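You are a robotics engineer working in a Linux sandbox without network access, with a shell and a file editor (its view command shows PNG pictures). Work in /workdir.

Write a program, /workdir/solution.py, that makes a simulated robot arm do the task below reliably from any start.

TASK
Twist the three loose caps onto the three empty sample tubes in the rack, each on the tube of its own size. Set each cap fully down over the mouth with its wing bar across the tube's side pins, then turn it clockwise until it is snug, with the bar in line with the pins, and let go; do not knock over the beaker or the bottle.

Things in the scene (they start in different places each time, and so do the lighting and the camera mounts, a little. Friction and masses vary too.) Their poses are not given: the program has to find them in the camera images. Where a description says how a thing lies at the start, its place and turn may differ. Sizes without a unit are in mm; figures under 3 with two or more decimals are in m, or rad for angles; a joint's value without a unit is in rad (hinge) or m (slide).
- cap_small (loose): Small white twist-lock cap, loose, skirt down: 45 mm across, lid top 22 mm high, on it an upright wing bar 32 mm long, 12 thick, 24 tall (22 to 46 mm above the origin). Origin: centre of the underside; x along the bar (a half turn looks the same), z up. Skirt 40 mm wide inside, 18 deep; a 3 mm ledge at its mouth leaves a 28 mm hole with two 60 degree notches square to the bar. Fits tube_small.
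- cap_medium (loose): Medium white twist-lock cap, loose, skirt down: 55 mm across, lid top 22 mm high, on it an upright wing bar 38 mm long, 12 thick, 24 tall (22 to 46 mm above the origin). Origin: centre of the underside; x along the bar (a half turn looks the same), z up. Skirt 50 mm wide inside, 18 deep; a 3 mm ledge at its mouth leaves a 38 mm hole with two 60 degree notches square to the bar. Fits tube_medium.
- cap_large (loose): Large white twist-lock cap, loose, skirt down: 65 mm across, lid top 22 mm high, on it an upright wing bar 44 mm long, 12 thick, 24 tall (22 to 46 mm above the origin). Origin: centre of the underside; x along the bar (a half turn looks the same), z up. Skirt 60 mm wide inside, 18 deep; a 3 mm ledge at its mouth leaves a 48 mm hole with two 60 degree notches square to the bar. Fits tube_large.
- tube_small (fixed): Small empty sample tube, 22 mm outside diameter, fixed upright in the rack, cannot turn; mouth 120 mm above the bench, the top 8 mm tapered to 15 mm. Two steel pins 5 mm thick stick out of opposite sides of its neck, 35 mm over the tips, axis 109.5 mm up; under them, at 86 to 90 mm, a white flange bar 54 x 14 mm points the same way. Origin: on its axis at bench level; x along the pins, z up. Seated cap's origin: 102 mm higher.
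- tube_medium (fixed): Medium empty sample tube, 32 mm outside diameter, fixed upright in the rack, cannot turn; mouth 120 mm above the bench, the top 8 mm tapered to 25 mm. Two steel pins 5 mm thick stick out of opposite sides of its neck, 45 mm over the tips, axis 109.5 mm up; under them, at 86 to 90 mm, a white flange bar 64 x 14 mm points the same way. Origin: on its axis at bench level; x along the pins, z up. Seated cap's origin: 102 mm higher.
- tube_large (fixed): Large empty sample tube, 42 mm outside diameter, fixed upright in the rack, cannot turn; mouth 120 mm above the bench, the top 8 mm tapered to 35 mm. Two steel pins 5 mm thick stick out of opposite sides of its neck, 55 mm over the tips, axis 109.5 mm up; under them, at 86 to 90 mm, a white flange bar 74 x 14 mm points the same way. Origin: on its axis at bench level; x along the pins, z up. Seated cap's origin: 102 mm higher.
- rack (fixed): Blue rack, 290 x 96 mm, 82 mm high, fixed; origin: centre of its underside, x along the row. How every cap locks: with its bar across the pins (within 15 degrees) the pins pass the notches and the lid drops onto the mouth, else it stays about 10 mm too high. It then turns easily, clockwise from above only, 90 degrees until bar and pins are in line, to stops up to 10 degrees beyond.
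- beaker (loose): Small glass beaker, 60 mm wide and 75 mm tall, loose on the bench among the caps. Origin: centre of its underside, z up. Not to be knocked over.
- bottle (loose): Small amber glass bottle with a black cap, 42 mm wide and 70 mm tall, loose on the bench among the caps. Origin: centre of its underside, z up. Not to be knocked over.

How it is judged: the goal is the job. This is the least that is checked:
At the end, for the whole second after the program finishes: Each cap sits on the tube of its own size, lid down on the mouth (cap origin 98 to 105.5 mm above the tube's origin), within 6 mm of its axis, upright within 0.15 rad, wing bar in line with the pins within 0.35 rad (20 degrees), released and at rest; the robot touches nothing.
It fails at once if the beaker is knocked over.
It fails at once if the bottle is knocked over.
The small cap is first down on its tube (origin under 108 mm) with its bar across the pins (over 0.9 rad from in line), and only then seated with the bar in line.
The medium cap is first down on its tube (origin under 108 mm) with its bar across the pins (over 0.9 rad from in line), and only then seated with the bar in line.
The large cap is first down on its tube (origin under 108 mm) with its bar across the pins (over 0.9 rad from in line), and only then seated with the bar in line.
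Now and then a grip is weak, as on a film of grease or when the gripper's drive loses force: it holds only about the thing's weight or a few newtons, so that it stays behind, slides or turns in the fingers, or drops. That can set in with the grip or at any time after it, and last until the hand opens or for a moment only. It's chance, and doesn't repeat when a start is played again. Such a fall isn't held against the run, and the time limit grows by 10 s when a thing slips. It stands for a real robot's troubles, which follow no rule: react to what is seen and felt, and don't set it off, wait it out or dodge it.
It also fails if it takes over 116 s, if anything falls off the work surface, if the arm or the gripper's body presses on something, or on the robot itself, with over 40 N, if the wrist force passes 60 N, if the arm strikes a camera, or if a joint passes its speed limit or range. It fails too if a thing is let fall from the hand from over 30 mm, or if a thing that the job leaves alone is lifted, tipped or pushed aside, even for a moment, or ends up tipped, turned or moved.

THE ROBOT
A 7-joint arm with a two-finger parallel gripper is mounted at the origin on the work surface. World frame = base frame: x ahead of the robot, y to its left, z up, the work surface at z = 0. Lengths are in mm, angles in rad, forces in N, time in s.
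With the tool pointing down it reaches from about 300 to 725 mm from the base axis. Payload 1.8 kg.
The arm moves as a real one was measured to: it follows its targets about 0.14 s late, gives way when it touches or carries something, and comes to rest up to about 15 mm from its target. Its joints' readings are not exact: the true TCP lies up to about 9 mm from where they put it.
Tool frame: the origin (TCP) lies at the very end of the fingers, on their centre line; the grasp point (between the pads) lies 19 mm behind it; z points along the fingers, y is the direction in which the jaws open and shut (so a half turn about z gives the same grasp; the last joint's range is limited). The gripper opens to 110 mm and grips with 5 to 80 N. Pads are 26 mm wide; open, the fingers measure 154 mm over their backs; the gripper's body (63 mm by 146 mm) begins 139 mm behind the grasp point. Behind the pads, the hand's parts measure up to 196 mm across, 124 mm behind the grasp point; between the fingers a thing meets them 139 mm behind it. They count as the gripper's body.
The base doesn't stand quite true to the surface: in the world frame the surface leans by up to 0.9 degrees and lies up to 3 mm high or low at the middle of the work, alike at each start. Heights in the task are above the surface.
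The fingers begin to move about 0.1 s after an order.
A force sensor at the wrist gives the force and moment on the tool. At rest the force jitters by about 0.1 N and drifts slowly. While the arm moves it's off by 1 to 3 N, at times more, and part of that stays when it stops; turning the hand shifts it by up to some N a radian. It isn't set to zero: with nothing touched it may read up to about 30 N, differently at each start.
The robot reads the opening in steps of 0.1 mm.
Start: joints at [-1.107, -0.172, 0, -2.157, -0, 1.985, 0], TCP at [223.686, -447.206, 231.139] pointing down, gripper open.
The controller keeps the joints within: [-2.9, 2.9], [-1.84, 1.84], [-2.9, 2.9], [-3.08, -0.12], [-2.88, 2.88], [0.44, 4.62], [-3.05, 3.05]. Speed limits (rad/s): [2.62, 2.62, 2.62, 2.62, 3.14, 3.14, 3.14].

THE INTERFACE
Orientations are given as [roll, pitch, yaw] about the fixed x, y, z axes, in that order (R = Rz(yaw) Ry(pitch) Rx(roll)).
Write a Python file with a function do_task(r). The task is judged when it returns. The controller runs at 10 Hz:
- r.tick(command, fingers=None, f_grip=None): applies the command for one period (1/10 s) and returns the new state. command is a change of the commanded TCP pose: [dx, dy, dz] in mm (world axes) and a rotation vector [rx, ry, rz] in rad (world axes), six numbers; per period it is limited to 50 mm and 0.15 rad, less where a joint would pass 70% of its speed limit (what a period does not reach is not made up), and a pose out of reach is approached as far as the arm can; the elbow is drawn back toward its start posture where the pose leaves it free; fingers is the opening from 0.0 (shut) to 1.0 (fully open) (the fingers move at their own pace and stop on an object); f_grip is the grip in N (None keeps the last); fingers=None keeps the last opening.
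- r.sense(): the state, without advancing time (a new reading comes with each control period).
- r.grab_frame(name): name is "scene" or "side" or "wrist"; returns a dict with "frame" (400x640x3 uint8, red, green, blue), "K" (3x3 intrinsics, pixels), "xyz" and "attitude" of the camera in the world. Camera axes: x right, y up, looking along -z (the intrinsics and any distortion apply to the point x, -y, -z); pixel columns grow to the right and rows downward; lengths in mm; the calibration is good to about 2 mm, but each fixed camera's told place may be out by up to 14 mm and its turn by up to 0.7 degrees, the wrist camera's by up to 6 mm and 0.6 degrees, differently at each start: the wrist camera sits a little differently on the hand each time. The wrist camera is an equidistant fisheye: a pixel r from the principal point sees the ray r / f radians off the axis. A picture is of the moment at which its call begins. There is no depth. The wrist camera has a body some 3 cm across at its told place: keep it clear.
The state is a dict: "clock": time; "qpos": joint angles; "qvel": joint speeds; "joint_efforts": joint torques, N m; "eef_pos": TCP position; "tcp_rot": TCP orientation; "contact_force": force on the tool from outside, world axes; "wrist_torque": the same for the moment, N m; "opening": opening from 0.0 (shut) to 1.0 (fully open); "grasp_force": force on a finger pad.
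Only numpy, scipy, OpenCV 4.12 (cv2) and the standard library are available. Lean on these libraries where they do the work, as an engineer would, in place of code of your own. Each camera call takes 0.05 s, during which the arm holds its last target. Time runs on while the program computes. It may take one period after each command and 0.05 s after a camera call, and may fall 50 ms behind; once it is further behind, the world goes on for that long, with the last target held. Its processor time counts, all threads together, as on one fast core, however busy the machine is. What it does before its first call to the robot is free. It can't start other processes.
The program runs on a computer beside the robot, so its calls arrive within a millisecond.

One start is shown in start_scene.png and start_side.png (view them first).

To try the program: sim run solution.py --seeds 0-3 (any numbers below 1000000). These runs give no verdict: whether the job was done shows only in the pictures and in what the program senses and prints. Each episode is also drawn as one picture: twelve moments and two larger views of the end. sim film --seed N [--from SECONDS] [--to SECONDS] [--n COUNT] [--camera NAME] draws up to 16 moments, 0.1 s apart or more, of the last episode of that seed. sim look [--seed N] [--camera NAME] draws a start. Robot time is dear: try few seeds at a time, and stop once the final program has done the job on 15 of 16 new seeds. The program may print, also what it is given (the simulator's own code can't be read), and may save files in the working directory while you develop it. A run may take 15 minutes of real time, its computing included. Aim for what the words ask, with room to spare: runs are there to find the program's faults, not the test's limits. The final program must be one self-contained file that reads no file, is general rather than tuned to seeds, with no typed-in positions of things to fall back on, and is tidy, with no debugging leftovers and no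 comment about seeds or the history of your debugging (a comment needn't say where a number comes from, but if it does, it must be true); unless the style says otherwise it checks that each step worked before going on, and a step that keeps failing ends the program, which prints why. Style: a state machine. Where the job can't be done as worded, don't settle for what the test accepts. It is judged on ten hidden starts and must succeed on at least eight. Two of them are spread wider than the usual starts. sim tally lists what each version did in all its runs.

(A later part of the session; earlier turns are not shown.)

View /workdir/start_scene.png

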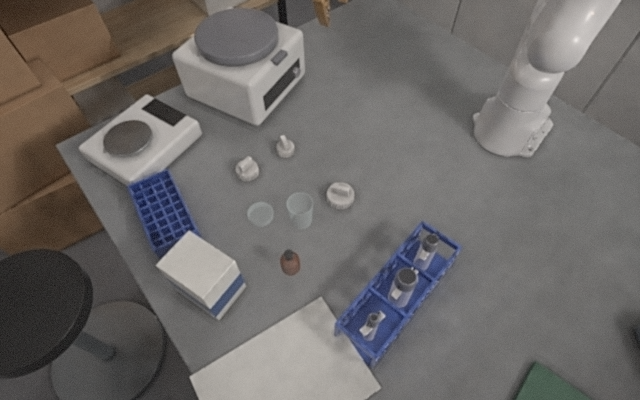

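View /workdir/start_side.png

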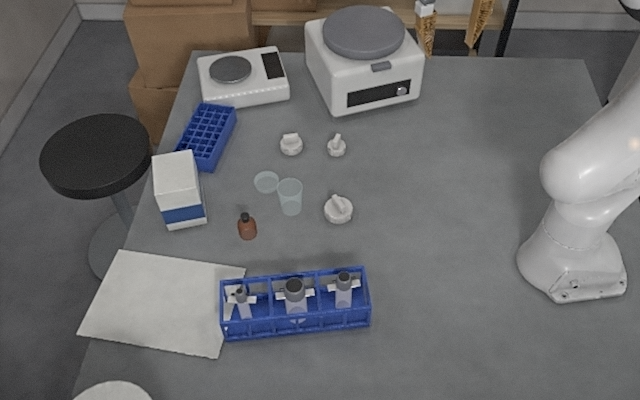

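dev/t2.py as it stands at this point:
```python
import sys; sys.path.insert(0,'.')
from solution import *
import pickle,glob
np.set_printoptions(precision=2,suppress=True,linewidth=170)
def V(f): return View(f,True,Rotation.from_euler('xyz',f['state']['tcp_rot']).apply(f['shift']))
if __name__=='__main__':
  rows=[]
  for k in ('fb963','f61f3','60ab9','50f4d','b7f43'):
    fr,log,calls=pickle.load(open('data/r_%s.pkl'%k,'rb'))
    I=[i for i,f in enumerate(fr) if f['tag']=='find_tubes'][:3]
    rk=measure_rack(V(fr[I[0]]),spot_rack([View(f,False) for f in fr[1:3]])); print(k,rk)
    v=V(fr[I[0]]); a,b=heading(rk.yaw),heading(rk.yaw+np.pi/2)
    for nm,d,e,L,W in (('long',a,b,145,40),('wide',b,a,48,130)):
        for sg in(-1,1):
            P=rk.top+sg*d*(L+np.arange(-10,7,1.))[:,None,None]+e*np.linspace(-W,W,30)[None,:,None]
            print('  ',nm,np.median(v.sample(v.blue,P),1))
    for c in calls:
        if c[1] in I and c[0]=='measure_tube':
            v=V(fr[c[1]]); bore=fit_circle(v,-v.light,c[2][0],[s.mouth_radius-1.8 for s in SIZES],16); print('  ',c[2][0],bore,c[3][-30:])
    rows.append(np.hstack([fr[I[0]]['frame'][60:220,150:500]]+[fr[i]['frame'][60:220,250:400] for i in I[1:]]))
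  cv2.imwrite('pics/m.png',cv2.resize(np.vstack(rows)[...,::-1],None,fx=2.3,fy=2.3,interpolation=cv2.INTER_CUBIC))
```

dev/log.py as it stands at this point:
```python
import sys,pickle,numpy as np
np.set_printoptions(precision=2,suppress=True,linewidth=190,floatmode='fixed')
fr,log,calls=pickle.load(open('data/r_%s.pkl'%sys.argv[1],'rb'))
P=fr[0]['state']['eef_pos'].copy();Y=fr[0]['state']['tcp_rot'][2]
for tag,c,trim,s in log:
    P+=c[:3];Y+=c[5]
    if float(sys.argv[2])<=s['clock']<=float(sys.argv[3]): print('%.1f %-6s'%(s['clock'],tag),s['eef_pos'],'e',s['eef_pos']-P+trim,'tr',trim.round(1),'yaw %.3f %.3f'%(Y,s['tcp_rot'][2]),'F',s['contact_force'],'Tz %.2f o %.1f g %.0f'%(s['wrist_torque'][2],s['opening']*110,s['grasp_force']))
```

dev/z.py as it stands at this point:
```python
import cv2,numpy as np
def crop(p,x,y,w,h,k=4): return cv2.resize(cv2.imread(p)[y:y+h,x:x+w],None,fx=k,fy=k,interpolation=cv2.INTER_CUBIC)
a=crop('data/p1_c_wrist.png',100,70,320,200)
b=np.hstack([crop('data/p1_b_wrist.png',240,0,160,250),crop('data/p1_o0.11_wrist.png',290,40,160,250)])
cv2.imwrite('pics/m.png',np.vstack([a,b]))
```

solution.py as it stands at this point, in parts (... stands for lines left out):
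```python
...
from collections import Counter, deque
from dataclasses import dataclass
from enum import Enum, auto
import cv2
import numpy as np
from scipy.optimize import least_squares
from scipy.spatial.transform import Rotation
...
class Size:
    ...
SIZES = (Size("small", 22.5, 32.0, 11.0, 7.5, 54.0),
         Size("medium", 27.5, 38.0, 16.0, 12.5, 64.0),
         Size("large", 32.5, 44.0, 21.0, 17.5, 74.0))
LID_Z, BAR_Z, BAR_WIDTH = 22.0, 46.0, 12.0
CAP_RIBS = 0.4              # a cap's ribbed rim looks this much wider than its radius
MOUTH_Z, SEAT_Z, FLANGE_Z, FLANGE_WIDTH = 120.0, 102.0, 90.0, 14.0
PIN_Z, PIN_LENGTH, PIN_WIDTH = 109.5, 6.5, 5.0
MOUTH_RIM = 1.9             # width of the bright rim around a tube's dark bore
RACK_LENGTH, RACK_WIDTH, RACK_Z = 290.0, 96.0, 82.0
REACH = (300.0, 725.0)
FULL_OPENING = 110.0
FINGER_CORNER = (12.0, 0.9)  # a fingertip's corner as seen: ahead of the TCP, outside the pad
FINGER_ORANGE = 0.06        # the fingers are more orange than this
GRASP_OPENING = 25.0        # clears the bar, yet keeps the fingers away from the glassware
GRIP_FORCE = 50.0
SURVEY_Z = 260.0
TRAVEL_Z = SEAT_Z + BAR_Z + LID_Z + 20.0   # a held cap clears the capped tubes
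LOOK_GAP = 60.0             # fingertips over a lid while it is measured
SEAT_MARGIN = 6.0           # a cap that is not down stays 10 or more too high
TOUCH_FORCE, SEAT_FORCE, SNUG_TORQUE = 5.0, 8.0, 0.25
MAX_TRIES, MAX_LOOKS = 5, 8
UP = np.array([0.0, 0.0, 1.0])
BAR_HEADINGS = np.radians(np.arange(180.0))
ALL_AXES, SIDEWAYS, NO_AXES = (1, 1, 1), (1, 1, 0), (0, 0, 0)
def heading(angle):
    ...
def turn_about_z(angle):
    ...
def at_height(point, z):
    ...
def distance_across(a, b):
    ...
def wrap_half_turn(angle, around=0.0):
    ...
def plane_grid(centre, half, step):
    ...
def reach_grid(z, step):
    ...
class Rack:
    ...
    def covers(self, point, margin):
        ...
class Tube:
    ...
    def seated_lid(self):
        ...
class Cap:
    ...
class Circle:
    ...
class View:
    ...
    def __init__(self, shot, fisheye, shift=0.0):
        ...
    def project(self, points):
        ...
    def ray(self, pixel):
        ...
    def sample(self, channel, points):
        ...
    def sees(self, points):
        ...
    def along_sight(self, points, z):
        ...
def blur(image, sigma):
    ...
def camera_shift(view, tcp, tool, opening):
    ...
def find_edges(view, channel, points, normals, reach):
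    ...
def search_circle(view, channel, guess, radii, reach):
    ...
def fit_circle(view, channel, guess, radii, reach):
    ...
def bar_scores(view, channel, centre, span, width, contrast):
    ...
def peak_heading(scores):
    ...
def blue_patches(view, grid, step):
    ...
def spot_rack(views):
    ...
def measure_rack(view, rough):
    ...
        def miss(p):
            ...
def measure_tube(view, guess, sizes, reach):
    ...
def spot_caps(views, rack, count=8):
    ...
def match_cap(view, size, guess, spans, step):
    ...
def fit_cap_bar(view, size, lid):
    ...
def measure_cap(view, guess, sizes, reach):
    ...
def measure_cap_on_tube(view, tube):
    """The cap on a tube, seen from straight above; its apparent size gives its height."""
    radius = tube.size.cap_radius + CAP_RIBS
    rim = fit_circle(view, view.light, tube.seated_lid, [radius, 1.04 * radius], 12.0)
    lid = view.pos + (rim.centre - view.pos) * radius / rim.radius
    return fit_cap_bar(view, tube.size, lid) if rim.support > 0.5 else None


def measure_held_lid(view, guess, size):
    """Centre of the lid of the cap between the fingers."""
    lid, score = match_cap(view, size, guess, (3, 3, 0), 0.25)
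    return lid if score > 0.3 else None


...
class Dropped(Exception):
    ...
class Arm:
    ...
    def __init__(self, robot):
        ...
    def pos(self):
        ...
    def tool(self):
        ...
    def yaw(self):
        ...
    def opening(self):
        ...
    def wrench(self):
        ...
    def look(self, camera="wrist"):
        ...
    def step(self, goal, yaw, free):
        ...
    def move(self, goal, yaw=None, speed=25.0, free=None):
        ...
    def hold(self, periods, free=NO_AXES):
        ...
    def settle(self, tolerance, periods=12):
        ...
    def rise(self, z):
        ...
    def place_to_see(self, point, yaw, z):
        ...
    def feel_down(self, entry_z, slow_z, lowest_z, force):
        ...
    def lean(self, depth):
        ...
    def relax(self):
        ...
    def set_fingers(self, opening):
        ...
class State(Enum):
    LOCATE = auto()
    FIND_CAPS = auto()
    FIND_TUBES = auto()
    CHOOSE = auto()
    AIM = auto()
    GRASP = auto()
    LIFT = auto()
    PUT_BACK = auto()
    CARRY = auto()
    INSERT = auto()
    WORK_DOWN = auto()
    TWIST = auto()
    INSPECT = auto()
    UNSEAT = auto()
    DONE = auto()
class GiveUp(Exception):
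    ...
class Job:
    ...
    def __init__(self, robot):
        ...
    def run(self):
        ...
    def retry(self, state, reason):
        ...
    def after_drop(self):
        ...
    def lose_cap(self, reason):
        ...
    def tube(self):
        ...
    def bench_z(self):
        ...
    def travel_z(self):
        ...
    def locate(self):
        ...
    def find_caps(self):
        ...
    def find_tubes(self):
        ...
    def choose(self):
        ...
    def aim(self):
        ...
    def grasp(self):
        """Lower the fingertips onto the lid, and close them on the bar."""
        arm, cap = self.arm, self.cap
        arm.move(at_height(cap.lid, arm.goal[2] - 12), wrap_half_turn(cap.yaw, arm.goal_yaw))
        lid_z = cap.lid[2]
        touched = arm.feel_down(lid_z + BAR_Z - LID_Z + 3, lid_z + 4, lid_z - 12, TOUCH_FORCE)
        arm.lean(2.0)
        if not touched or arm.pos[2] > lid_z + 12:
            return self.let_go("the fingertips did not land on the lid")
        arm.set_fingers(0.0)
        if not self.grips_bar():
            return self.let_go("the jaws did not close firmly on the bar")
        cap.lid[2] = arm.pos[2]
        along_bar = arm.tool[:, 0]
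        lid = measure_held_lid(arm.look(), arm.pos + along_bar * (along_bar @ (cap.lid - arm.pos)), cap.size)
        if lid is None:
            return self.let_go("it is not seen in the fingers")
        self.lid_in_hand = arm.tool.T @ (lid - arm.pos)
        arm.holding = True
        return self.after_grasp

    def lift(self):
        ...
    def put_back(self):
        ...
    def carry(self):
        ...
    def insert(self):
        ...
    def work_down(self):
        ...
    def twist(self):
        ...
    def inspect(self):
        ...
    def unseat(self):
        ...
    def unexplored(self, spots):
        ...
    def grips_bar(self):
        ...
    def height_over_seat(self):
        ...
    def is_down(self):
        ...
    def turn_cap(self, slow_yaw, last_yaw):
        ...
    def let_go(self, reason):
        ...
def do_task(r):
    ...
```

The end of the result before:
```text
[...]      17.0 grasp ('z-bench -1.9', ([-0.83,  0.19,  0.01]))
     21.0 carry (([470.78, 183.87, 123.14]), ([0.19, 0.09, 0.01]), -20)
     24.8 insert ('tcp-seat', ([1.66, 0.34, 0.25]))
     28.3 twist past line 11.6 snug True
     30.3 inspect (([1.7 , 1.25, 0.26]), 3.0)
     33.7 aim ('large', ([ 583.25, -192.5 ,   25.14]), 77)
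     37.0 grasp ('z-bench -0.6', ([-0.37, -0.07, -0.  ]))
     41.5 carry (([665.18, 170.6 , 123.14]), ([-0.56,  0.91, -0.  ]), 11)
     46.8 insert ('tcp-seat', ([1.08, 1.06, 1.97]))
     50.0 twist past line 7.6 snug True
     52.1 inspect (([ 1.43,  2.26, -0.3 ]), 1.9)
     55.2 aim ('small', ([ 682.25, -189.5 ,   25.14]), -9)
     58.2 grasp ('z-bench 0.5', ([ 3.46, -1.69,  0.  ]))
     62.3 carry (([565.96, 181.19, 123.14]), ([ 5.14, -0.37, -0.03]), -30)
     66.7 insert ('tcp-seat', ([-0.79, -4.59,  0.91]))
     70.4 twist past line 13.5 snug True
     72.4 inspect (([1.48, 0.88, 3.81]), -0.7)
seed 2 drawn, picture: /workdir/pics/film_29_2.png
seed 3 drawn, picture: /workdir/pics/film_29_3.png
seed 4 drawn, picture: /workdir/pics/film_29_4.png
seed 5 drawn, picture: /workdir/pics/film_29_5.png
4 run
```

```bash
cd /workdir; cat > dev/held.py <<'E'
from t2 import *
import re
ims=[]
for k in sys.argv[2:]:
    fr,log,calls=pickle.load(open('data/r_%s.pkl'%k,'rb'))
    for c in calls:
        if c[0] in('measure_held_lid',) and (sys.argv[1]=='all' or c[2][1]==sys.argv[1]):
            f=fr[c[1]]; v=V(f); s=[s for s in SIZES if s.name==c[2][1]][0]; R=Rotation.from_euler('xyz',f['state']['tcp_rot']); p=f['state']['eef_pos']
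            im=cv2.resize(f['frame'][170:280,290:400,::-1],None,fx=3,fy=3,interpolation=cv2.INTER_CUBIC)
            lid,sc=match_cap(v,s,c[2][0],(3,3,0),.25)
            for dz,col in((0,(0,0,255)),(22,(0,255,0))):
                for u in v.project(lid-dz*UP+s.cap_radius*heading(np.arange(24)*np.pi/12)): cv2.circle(im,((u-[290,170]+.5)*3).astype(int),1,col,-1)
            cv2.putText(im,'%s %d %s %.2f'%(k,c[1],f['tag'],sc),(5,15),0,.5,(0,255,255)); cv2.putText(im,'%s %s'%(R.inv().apply(c[2][0]-p)[:2],R.inv().apply(lid-p)[:2]),(5,32),0,.5,(0,255,255)); ims.append(im)
while len(ims)%5: ims.append(ims[0]*0)
cv2.imwrite('pics/m.png',np.vstack([np.hstack(ims[i:i+5]) for i in range(0,len(ims),5)]))
E
python3 dev/held.py small 50f4d b7f43 60ab9 f61f3; python3 dev/log.py 50f4d 31 35;  python3 dev/log.py b7f43 55.2 58.3
```

View /workdir/pics/m.png

```text
31.0 aim    [ 682.75 -142.21   82.00] e [ 2.75  2.04 -0.90] tr [0.90 1.10 3.60] yaw -0.106 -0.106 F [-5.28 -0.68 -1.70] Tz -0.02 o 24.9 g 0
31.1 grasp  [ 682.91 -142.68   81.94] e [3.23 1.50 0.92] tr [0.30 0.60 3.60] yaw -0.101 -0.107 F [-4.86 -0.58 -1.48] Tz -0.02 o 24.9 g 0
31.2 grasp  [ 683.12 -142.65   81.51] e [4.12 1.35 4.61] tr [-0.30  0.30  3.60] yaw -0.089 -0.107 F [-4.54 -1.02 -0.95] Tz -0.02 o 24.9 g 0
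31.4 grasp  [ 682.92 -142.25   79.39] e [4.61 1.58 6.62] tr [-1.00 -0.00  3.60] yaw -0.078 -0.104 F [-4.68 -0.67 -1.21] Tz -0.02 o 24.9 g 0
31.4 grasp  [ 681.82 -141.76   75.80] e [3.82 1.99 4.91] tr [-1.80 -0.50  3.60] yaw -0.073 -0.097 F [-5.36 -0.12 -1.96] Tz -0.02 o 24.9 g 0
31.6 grasp  [ 680.31 -141.49   72.31] e [2.31 2.26 2.22] tr [-2.50 -0.90  3.60] yaw -0.073 -0.092 F [-4.87 -0.86 -1.70] Tz -0.02 o 24.9 g 0
31.6 grasp  [ 679.19 -141.54   70.04] e [1.19 2.21 0.74] tr [-3.00 -1.40  3.60] yaw -0.073 -0.090 F [-5.72 -0.34 -1.34] Tz -0.02 o 24.9 g 0
31.8 grasp  [ 678.66 -141.87   68.88] e [0.66 1.88 0.39] tr [-3.20 -1.90  3.60] yaw -0.073 -0.090 F [-5.02 -0.54 -1.74] Tz -0.02 o 24.9 g 0
31.9 grasp  [ 678.45 -142.34   68.32] e [0.45 1.41 0.63] tr [-3.40 -2.30  3.60] yaw -0.073 -0.090 F [-4.71 -0.74 -1.50] Tz -0.03 o 24.9 g 0
31.9 grasp  [ 678.35 -142.76   67.67] e [0.35 0.99 5.98] tr [-3.50 -2.60  3.60] yaw -0.073 -0.090 F [-4.53 -0.93 -1.31] Tz -0.02 o 24.9 g 0
32.0 grasp  [ 677.95 -143.00   65.59] e [-0.05  0.75  9.89] tr [-3.60 -2.90  3.60] yaw -0.073 -0.090 F [-4.56 -0.76 -1.02] Tz -0.02 o 24.9 g 0
32.1 grasp  [ 676.79 -142.97   61.80] e [-1.21  0.78 12.10] tr [-3.60 -3.00  3.60] yaw -0.073 -0.090 F [-4.92 -0.03 -2.35] Tz -0.03 o 24.9 g 0
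32.2 grasp  [ 675.70 -142.86   56.61] e [-2.30  0.89 12.92] tr [-3.30 -3.20  3.60] yaw -0.073 -0.089 F [-4.75 -0.83 -1.60] Tz -0.02 o 24.9 g 0
32.4 grasp  [ 675.07 -142.82   50.79] e [-2.93  0.93  7.90] tr [-2.80 -3.40  3.60] yaw -0.073 -0.089 F [-4.16 -0.90 -1.37] Tz -0.02 o 24.9 g 0
32.5 grasp  [ 674.87 -142.85   46.38] e [-3.13  0.90  4.28] tr [-2.10 -3.60  3.60] yaw -0.073 -0.088 F [-5.00 -0.36 -2.75] Tz -0.03 o 24.9 g 0
32.5 grasp  [ 674.99 -142.92   43.91] e [-3.01  0.83  6.69] tr [-1.50 -3.80  3.60] yaw -0.073 -0.088 F [-5.47 -0.90 -1.63] Tz -0.02 o 24.9 g 0
32.6 grasp  [ 675.47 -143.04   41.81] e [-2.53  0.71  8.84] tr [-0.80 -4.00  3.60] yaw -0.073 -0.088 F [-5.28 -0.68 -1.26] Tz -0.02 o 24.9 g 0
32.8 grasp  [ 675.93 -143.21   38.83] e [-2.07  0.54  9.59] tr [-0.20 -4.10  3.60] yaw -0.073 -0.087 F [-4.47 -0.41 -0.72] Tz -0.02 o 24.9 g 0
32.9 grasp  [ 676.24 -143.35   35.05] e [-1.76  0.40  8.79] tr [ 0.20 -4.20  3.60] yaw -0.073 -0.087 F [-5.54 -0.67 -1.59] Tz -0.03 o 24.9 g 0
33.0 grasp  [ 676.37 -143.46   31.13] e [-1.63  0.29  7.07] tr [ 0.60 -4.30  3.60] yaw -0.073 -0.087 F [-5.64 -1.40 -2.05] Tz -0.02 o 24.9 g 0
33.0 grasp  [ 676.43 -143.54   27.81] e [-1.57  0.21  5.95] tr [ 1.00 -4.40  3.60] yaw -0.073 -0.086 F [-4.92 -1.16 -1.76] Tz -0.02 o 24.9 g 0
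33.1 grasp  [ 676.56 -143.56   25.38] e [-1.44  0.19  5.73] tr [ 1.30 -4.40  3.60] yaw -0.073 -0.086 F [-5.72 -0.42  2.94] Tz -0.02 o 24.9 g 3
33.2 grasp  [ 676.78 -143.62   25.44] e [-1.22  0.13  7.99] tr [ 1.60 -4.50  3.60] yaw -0.073 -0.085 F [-5.49 -0.67  2.38] Tz -0.02 o 24.9 g 2
33.4 grasp  [ 676.77 -143.63   25.42] e [-1.23  0.12 10.16] tr [ 1.60 -4.50  3.60] yaw -0.073 -0.085 F [-5.62 -0.43  2.63] Tz -0.02 o 24.9 g 2
33.5 grasp  [ 676.79 -143.63   25.40] e [-1.21  0.12 12.35] tr [ 1.60 -4.50  3.60] yaw -0.073 -0.085 F [-6.06 -0.42  2.76] Tz -0.02 o 24.9 g 2
33.5 grasp  [ 676.80 -143.63   25.28] e [-1.20  0.12 14.43] tr [ 1.60 -4.50  3.60] yaw -0.073 -0.084 F [-6.31 -0.05  3.94] Tz -0.02 o 24.9 g 3
33.6 grasp  [ 676.79 -143.64   25.26] e [-1.21  0.11  1.97] tr [ 1.60 -4.50  0.00] yaw -0.073 -0.084 F [-6.29 -0.17  4.24] Tz -0.02 o 24.9 g 3
33.8 grasp  [ 676.97 -143.68   25.40] e [-1.03  0.07  2.12] tr [ 1.60 -4.50  0.00] yaw -0.073 -0.084 F [-6.16 -0.47  2.77] Tz -0.03 o 24.9 g 2
33.9 grasp  [ 677.61 -143.83   25.56] e [-0.39 -0.08  2.28] tr [ 1.60 -4.50  0.00] yaw -0.073 -0.083 F [-5.39 -0.60  0.58] Tz -0.02 o 9.7 g 51
34.0 grasp  [ 677.61 -143.84   25.55] e [-0.39 -0.09  2.27] tr [ 1.60 -4.50  0.00] yaw -0.073 -0.083 F [-5.37 -0.89  1.45] Tz -0.03 o 9.7 g 51
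34.1 lift   [ 677.61 -143.83   25.54] e [-0.39 -0.08 -0.44] tr [ 1.60 -4.50  0.00] yaw -0.073 -0.083 F [-5.39 -0.71  1.34] Tz -0.03 o 9.7 g 51
34.2 lift   [ 677.71 -143.86   25.63] e [-0.29 -0.11 -6.81] tr [ 1.60 -4.50  0.00] yaw -0.073 -0.082 F [-5.07 -0.74 -1.12] Tz -0.02 o 9.7 g 51
34.3 lift   [ 678.20 -143.95   26.05] e [  0.20  -0.20 -14.08] tr [ 1.60 -4.50  0.00] yaw -0.073 -0.082 F [-5.28 -1.05 -2.24] Tz -0.02 o 9.7 g 51
34.4 lift   [ 680.27 -144.36   28.26] e [  2.27  -0.61 -18.31] tr [ 1.60 -4.50  0.00] yaw -0.073 -0.081 F [-5.52 -1.29 -2.72] Tz -0.03 o 9.7 g 51
34.5 lift   [ 681.97 -144.67   32.58] e [  3.97  -0.92 -16.70] tr [ 1.60 -4.50  0.00] yaw -0.073 -0.081 F [-4.64 -1.35 -1.74] Tz -0.02 o 9.7 g 51
34.6 lift   [ 682.99 -144.86   37.39] e [  4.99  -1.11 -11.89] tr [ 1.60 -4.50  0.00] yaw -0.073 -0.081 F [-4.11 -0.45 -1.31] Tz -0.02 o 9.7 g 51
34.7 lift   [ 683.36 -144.95   40.53] e [ 5.36 -1.20 -8.75] tr [ 1.60 -4.50  0.00] yaw -0.073 -0.081 F [-4.92 -0.96 -1.33] Tz -0.02 o 9.7 g 51
34.9 put_back [ 683.29 -144.99   41.48] e [ 5.29 -1.24 -5.60] tr [ 1.60 -4.50  0.00] yaw -0.073 -0.080 F [-4.78 -0.72 -2.65] Tz -0.02 o 9.7 g 51
35.0 put_back [ 683.21 -144.98   41.46] e [ 5.21 -1.23 -3.42] tr [ 0.50 -4.20  0.00] yaw -0.073 -0.080 F [-4.82 -0.67 -2.07] Tz -0.02 o 9.7 g 51
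55.3 grasp  [ 687.70 -191.12   84.24] e [3.76 1.12 0.98] tr [ 0.00 -0.20  3.80] yaw -0.140 -0.133 F [ 0.67 -6.10 -0.91] Tz 0.08 o 24.9 g 0
55.4 grasp  [ 687.86 -191.26   83.62] e [ 4.61 -0.14  4.49] tr [-0.70 -0.50  3.80] yaw -0.144 -0.134 F [ 0.67 -6.21 -1.18] Tz 0.09 o 24.9 g 0
55.5 grasp  [ 687.63 -190.97   81.15] e [ 5.07 -0.96  6.14] tr [-1.50 -0.80  3.80] yaw -0.148 -0.134 F [ 1.46 -6.12 -0.15] Tz 0.09 o 24.9 g 0
55.6 grasp  [ 686.59 -190.20   77.13] e [ 4.34 -0.70  4.00] tr [-2.40 -0.90  3.80] yaw -0.150 -0.135 F [ 1.07 -6.39 -0.54] Tz 0.08 o 24.9 g 0
55.7 grasp  [ 685.24 -189.24   73.24] e [2.99 0.26 0.91] tr [-3.20 -1.00  3.80] yaw -0.150 -0.136 F [ 0.51 -5.74 -1.24] Tz 0.08 o 24.9 g 0
55.8 grasp  [ 684.28 -188.53   70.67] e [ 2.03  0.97 -0.86] tr [-3.90 -1.10  3.80] yaw -0.150 -0.137 F [ 0.87 -6.15 -1.13] Tz 0.09 o 24.9 g 0
55.9 grasp  [ 683.81 -188.43   69.31] e [ 1.56  1.07 -1.43] tr [-4.30 -1.30  3.80] yaw -0.150 -0.137 F [ 0.90 -5.54 -0.89] Tz 0.09 o 24.9 g 0
56.0 grasp  [ 683.58 -188.72   68.56] e [ 1.33  0.78 -1.38] tr [-4.70 -1.60  3.80] yaw -0.150 -0.137 F [ 0.78 -5.69 -0.89] Tz 0.09 o 24.9 g 0
56.1 grasp  [ 683.39 -189.10   67.96] e [ 1.14  0.40 -1.18] tr [-4.90 -1.80  3.80] yaw -0.150 -0.137 F [ 0.99 -6.06 -1.15] Tz 0.08 o 24.9 g 0
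56.2 grasp  [ 683.19 -189.40   67.06] e [0.94 0.10 3.92] tr [-5.20 -1.80  3.80] yaw -0.150 -0.137 F [ 0.52 -5.57 -0.25] Tz 0.09 o 24.9 g 0
56.3 grasp  [ 682.71 -189.47   64.65] e [0.46 0.03 7.51] tr [-5.40 -1.90  3.80] yaw -0.150 -0.137 F [ 1.45 -6.17 -1.01] Tz 0.08 o 24.9 g 0
56.4 grasp  [ 681.45 -189.17   60.66] e [-0.80  0.33  9.52] tr [-5.50 -1.90  3.80] yaw -0.150 -0.138 F [ 0.57 -6.16 -1.26] Tz 0.08 o 24.9 g 0
56.5 grasp  [ 679.75 -188.61   55.98] e [-2.50  0.89 10.84] tr [-5.30 -1.90  3.80] yaw -0.150 -0.137 F [ 0.34 -5.54 -0.91] Tz 0.08 o 24.9 g 0
56.6 grasp  [ 678.33 -188.08   51.31] e [-3.92  1.42  6.97] tr [-4.80 -2.10  3.80] yaw -0.150 -0.137 F [ 0.71 -5.12 -0.99] Tz 0.08 o 24.9 g 0
56.7 grasp  [ 677.72 -187.79   47.76] e [-4.53  1.71  8.97] tr [-3.90 -2.50  3.80] yaw -0.150 -0.137 F [ 0.62 -5.67 -1.04] Tz 0.09 o 24.9 g 0
56.8 grasp  [ 678.13 -187.84   44.47] e [-4.12  1.66 10.34] tr [-2.90 -2.80  3.80] yaw -0.150 -0.137 F [ 1.10 -5.76 -0.51] Tz 0.08 o 24.9 g 0
56.9 grasp  [ 678.61 -188.05   40.43] e [-3.64  1.45 10.13] tr [-2.00 -3.20  3.80] yaw -0.150 -0.137 F [ 1.00 -5.94 -0.01] Tz 0.08 o 24.9 g 0
57.0 grasp  [ 678.84 -188.27   35.96] e [-3.41  1.23  8.48] tr [-1.20 -3.50  3.80] yaw -0.150 -0.137 F [ 1.37 -5.25 -1.03] Tz 0.08 o 24.9 g 0
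57.1 grasp  [ 678.88 -188.45   31.87] e [-3.37  1.05  6.59] tr [-0.50 -3.80  3.80] yaw -0.150 -0.137 F [ 1.38 -5.53 -1.83] Tz 0.09 o 24.9 g 0
57.2 grasp  [ 678.90 -188.55   28.69] e [-3.35  0.95  5.61] tr [ 0.30 -4.00  3.80] yaw -0.150 -0.137 F [ 0.86 -5.79 -1.00] Tz 0.09 o 24.9 g 0
57.3 grasp  [ 678.96 -188.61   26.36] e [-3.29  0.89  5.48] tr [ 1.00 -4.20  3.80] yaw -0.150 -0.137 F [ 0.65 -5.98 -1.24] Tz 0.09 o 24.9 g 0
57.4 grasp  [ 679.11 -188.65   25.33] e [-3.14  0.85  6.65] tr [ 1.70 -4.40  3.80] yaw -0.150 -0.137 F [-0.34 -5.54  2.84] Tz 0.09 o 24.9 g 2
57.5 grasp  [ 679.44 -188.74   25.46] e [-2.81  0.76  8.98] tr [ 2.40 -4.60  3.80] yaw -0.150 -0.137 F [ 0.03 -5.61  1.99] Tz 0.08 o 24.9 g 1
57.6 grasp  [ 679.45 -188.73   25.38] e [-2.80  0.77 11.10] tr [ 2.40 -4.60  3.80] yaw -0.150 -0.137 F [-0.19 -5.66  2.73] Tz 0.09 o 24.9 g 2
57.7 grasp  [ 679.46 -188.74   25.26] e [-2.79  0.76 13.18] tr [ 2.40 -4.60  3.80] yaw -0.150 -0.137 F [-0.53 -5.40  4.23] Tz 0.09 o 24.9 g 2
57.8 grasp  [ 679.47 -188.75   25.17] e [-2.78  0.75 15.29] tr [ 2.40 -4.60  3.80] yaw -0.150 -0.137 F [-1.02 -5.44  5.29] Tz 0.09 o 24.9 g 3
57.9 grasp  [ 679.63 -188.80   25.28] e [-2.62  0.70  2.11] tr [ 2.40 -4.60  0.00] yaw -0.150 -0.137 F [-0.51 -5.49  3.75] Tz 0.08 o 24.9 g 2
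58.0 grasp  [ 680.00 -188.90   25.62] e [-2.25  0.60  2.44] tr [ 2.40 -4.60  0.00] yaw -0.150 -0.137 F [ 0.50 -5.77  0.49] Tz 0.08 o 24.9 g 1
58.1 grasp  [ 680.11 -189.07   25.62] e [-2.14  0.43  2.45] tr [ 2.40 -4.60  0.00] yaw -0.150 -0.137 F [ 0.52 -5.91  0.51] Tz 0.10 o 9.7 g 50
58.2 grasp  [ 680.11 -189.07   25.61] e [-2.14  0.43  2.43] tr [ 2.40 -4.60  0.00] yaw -0.150 -0.137 F [ 0.08 -5.94  1.22] Tz 0.08 o 9.7 g 50
```

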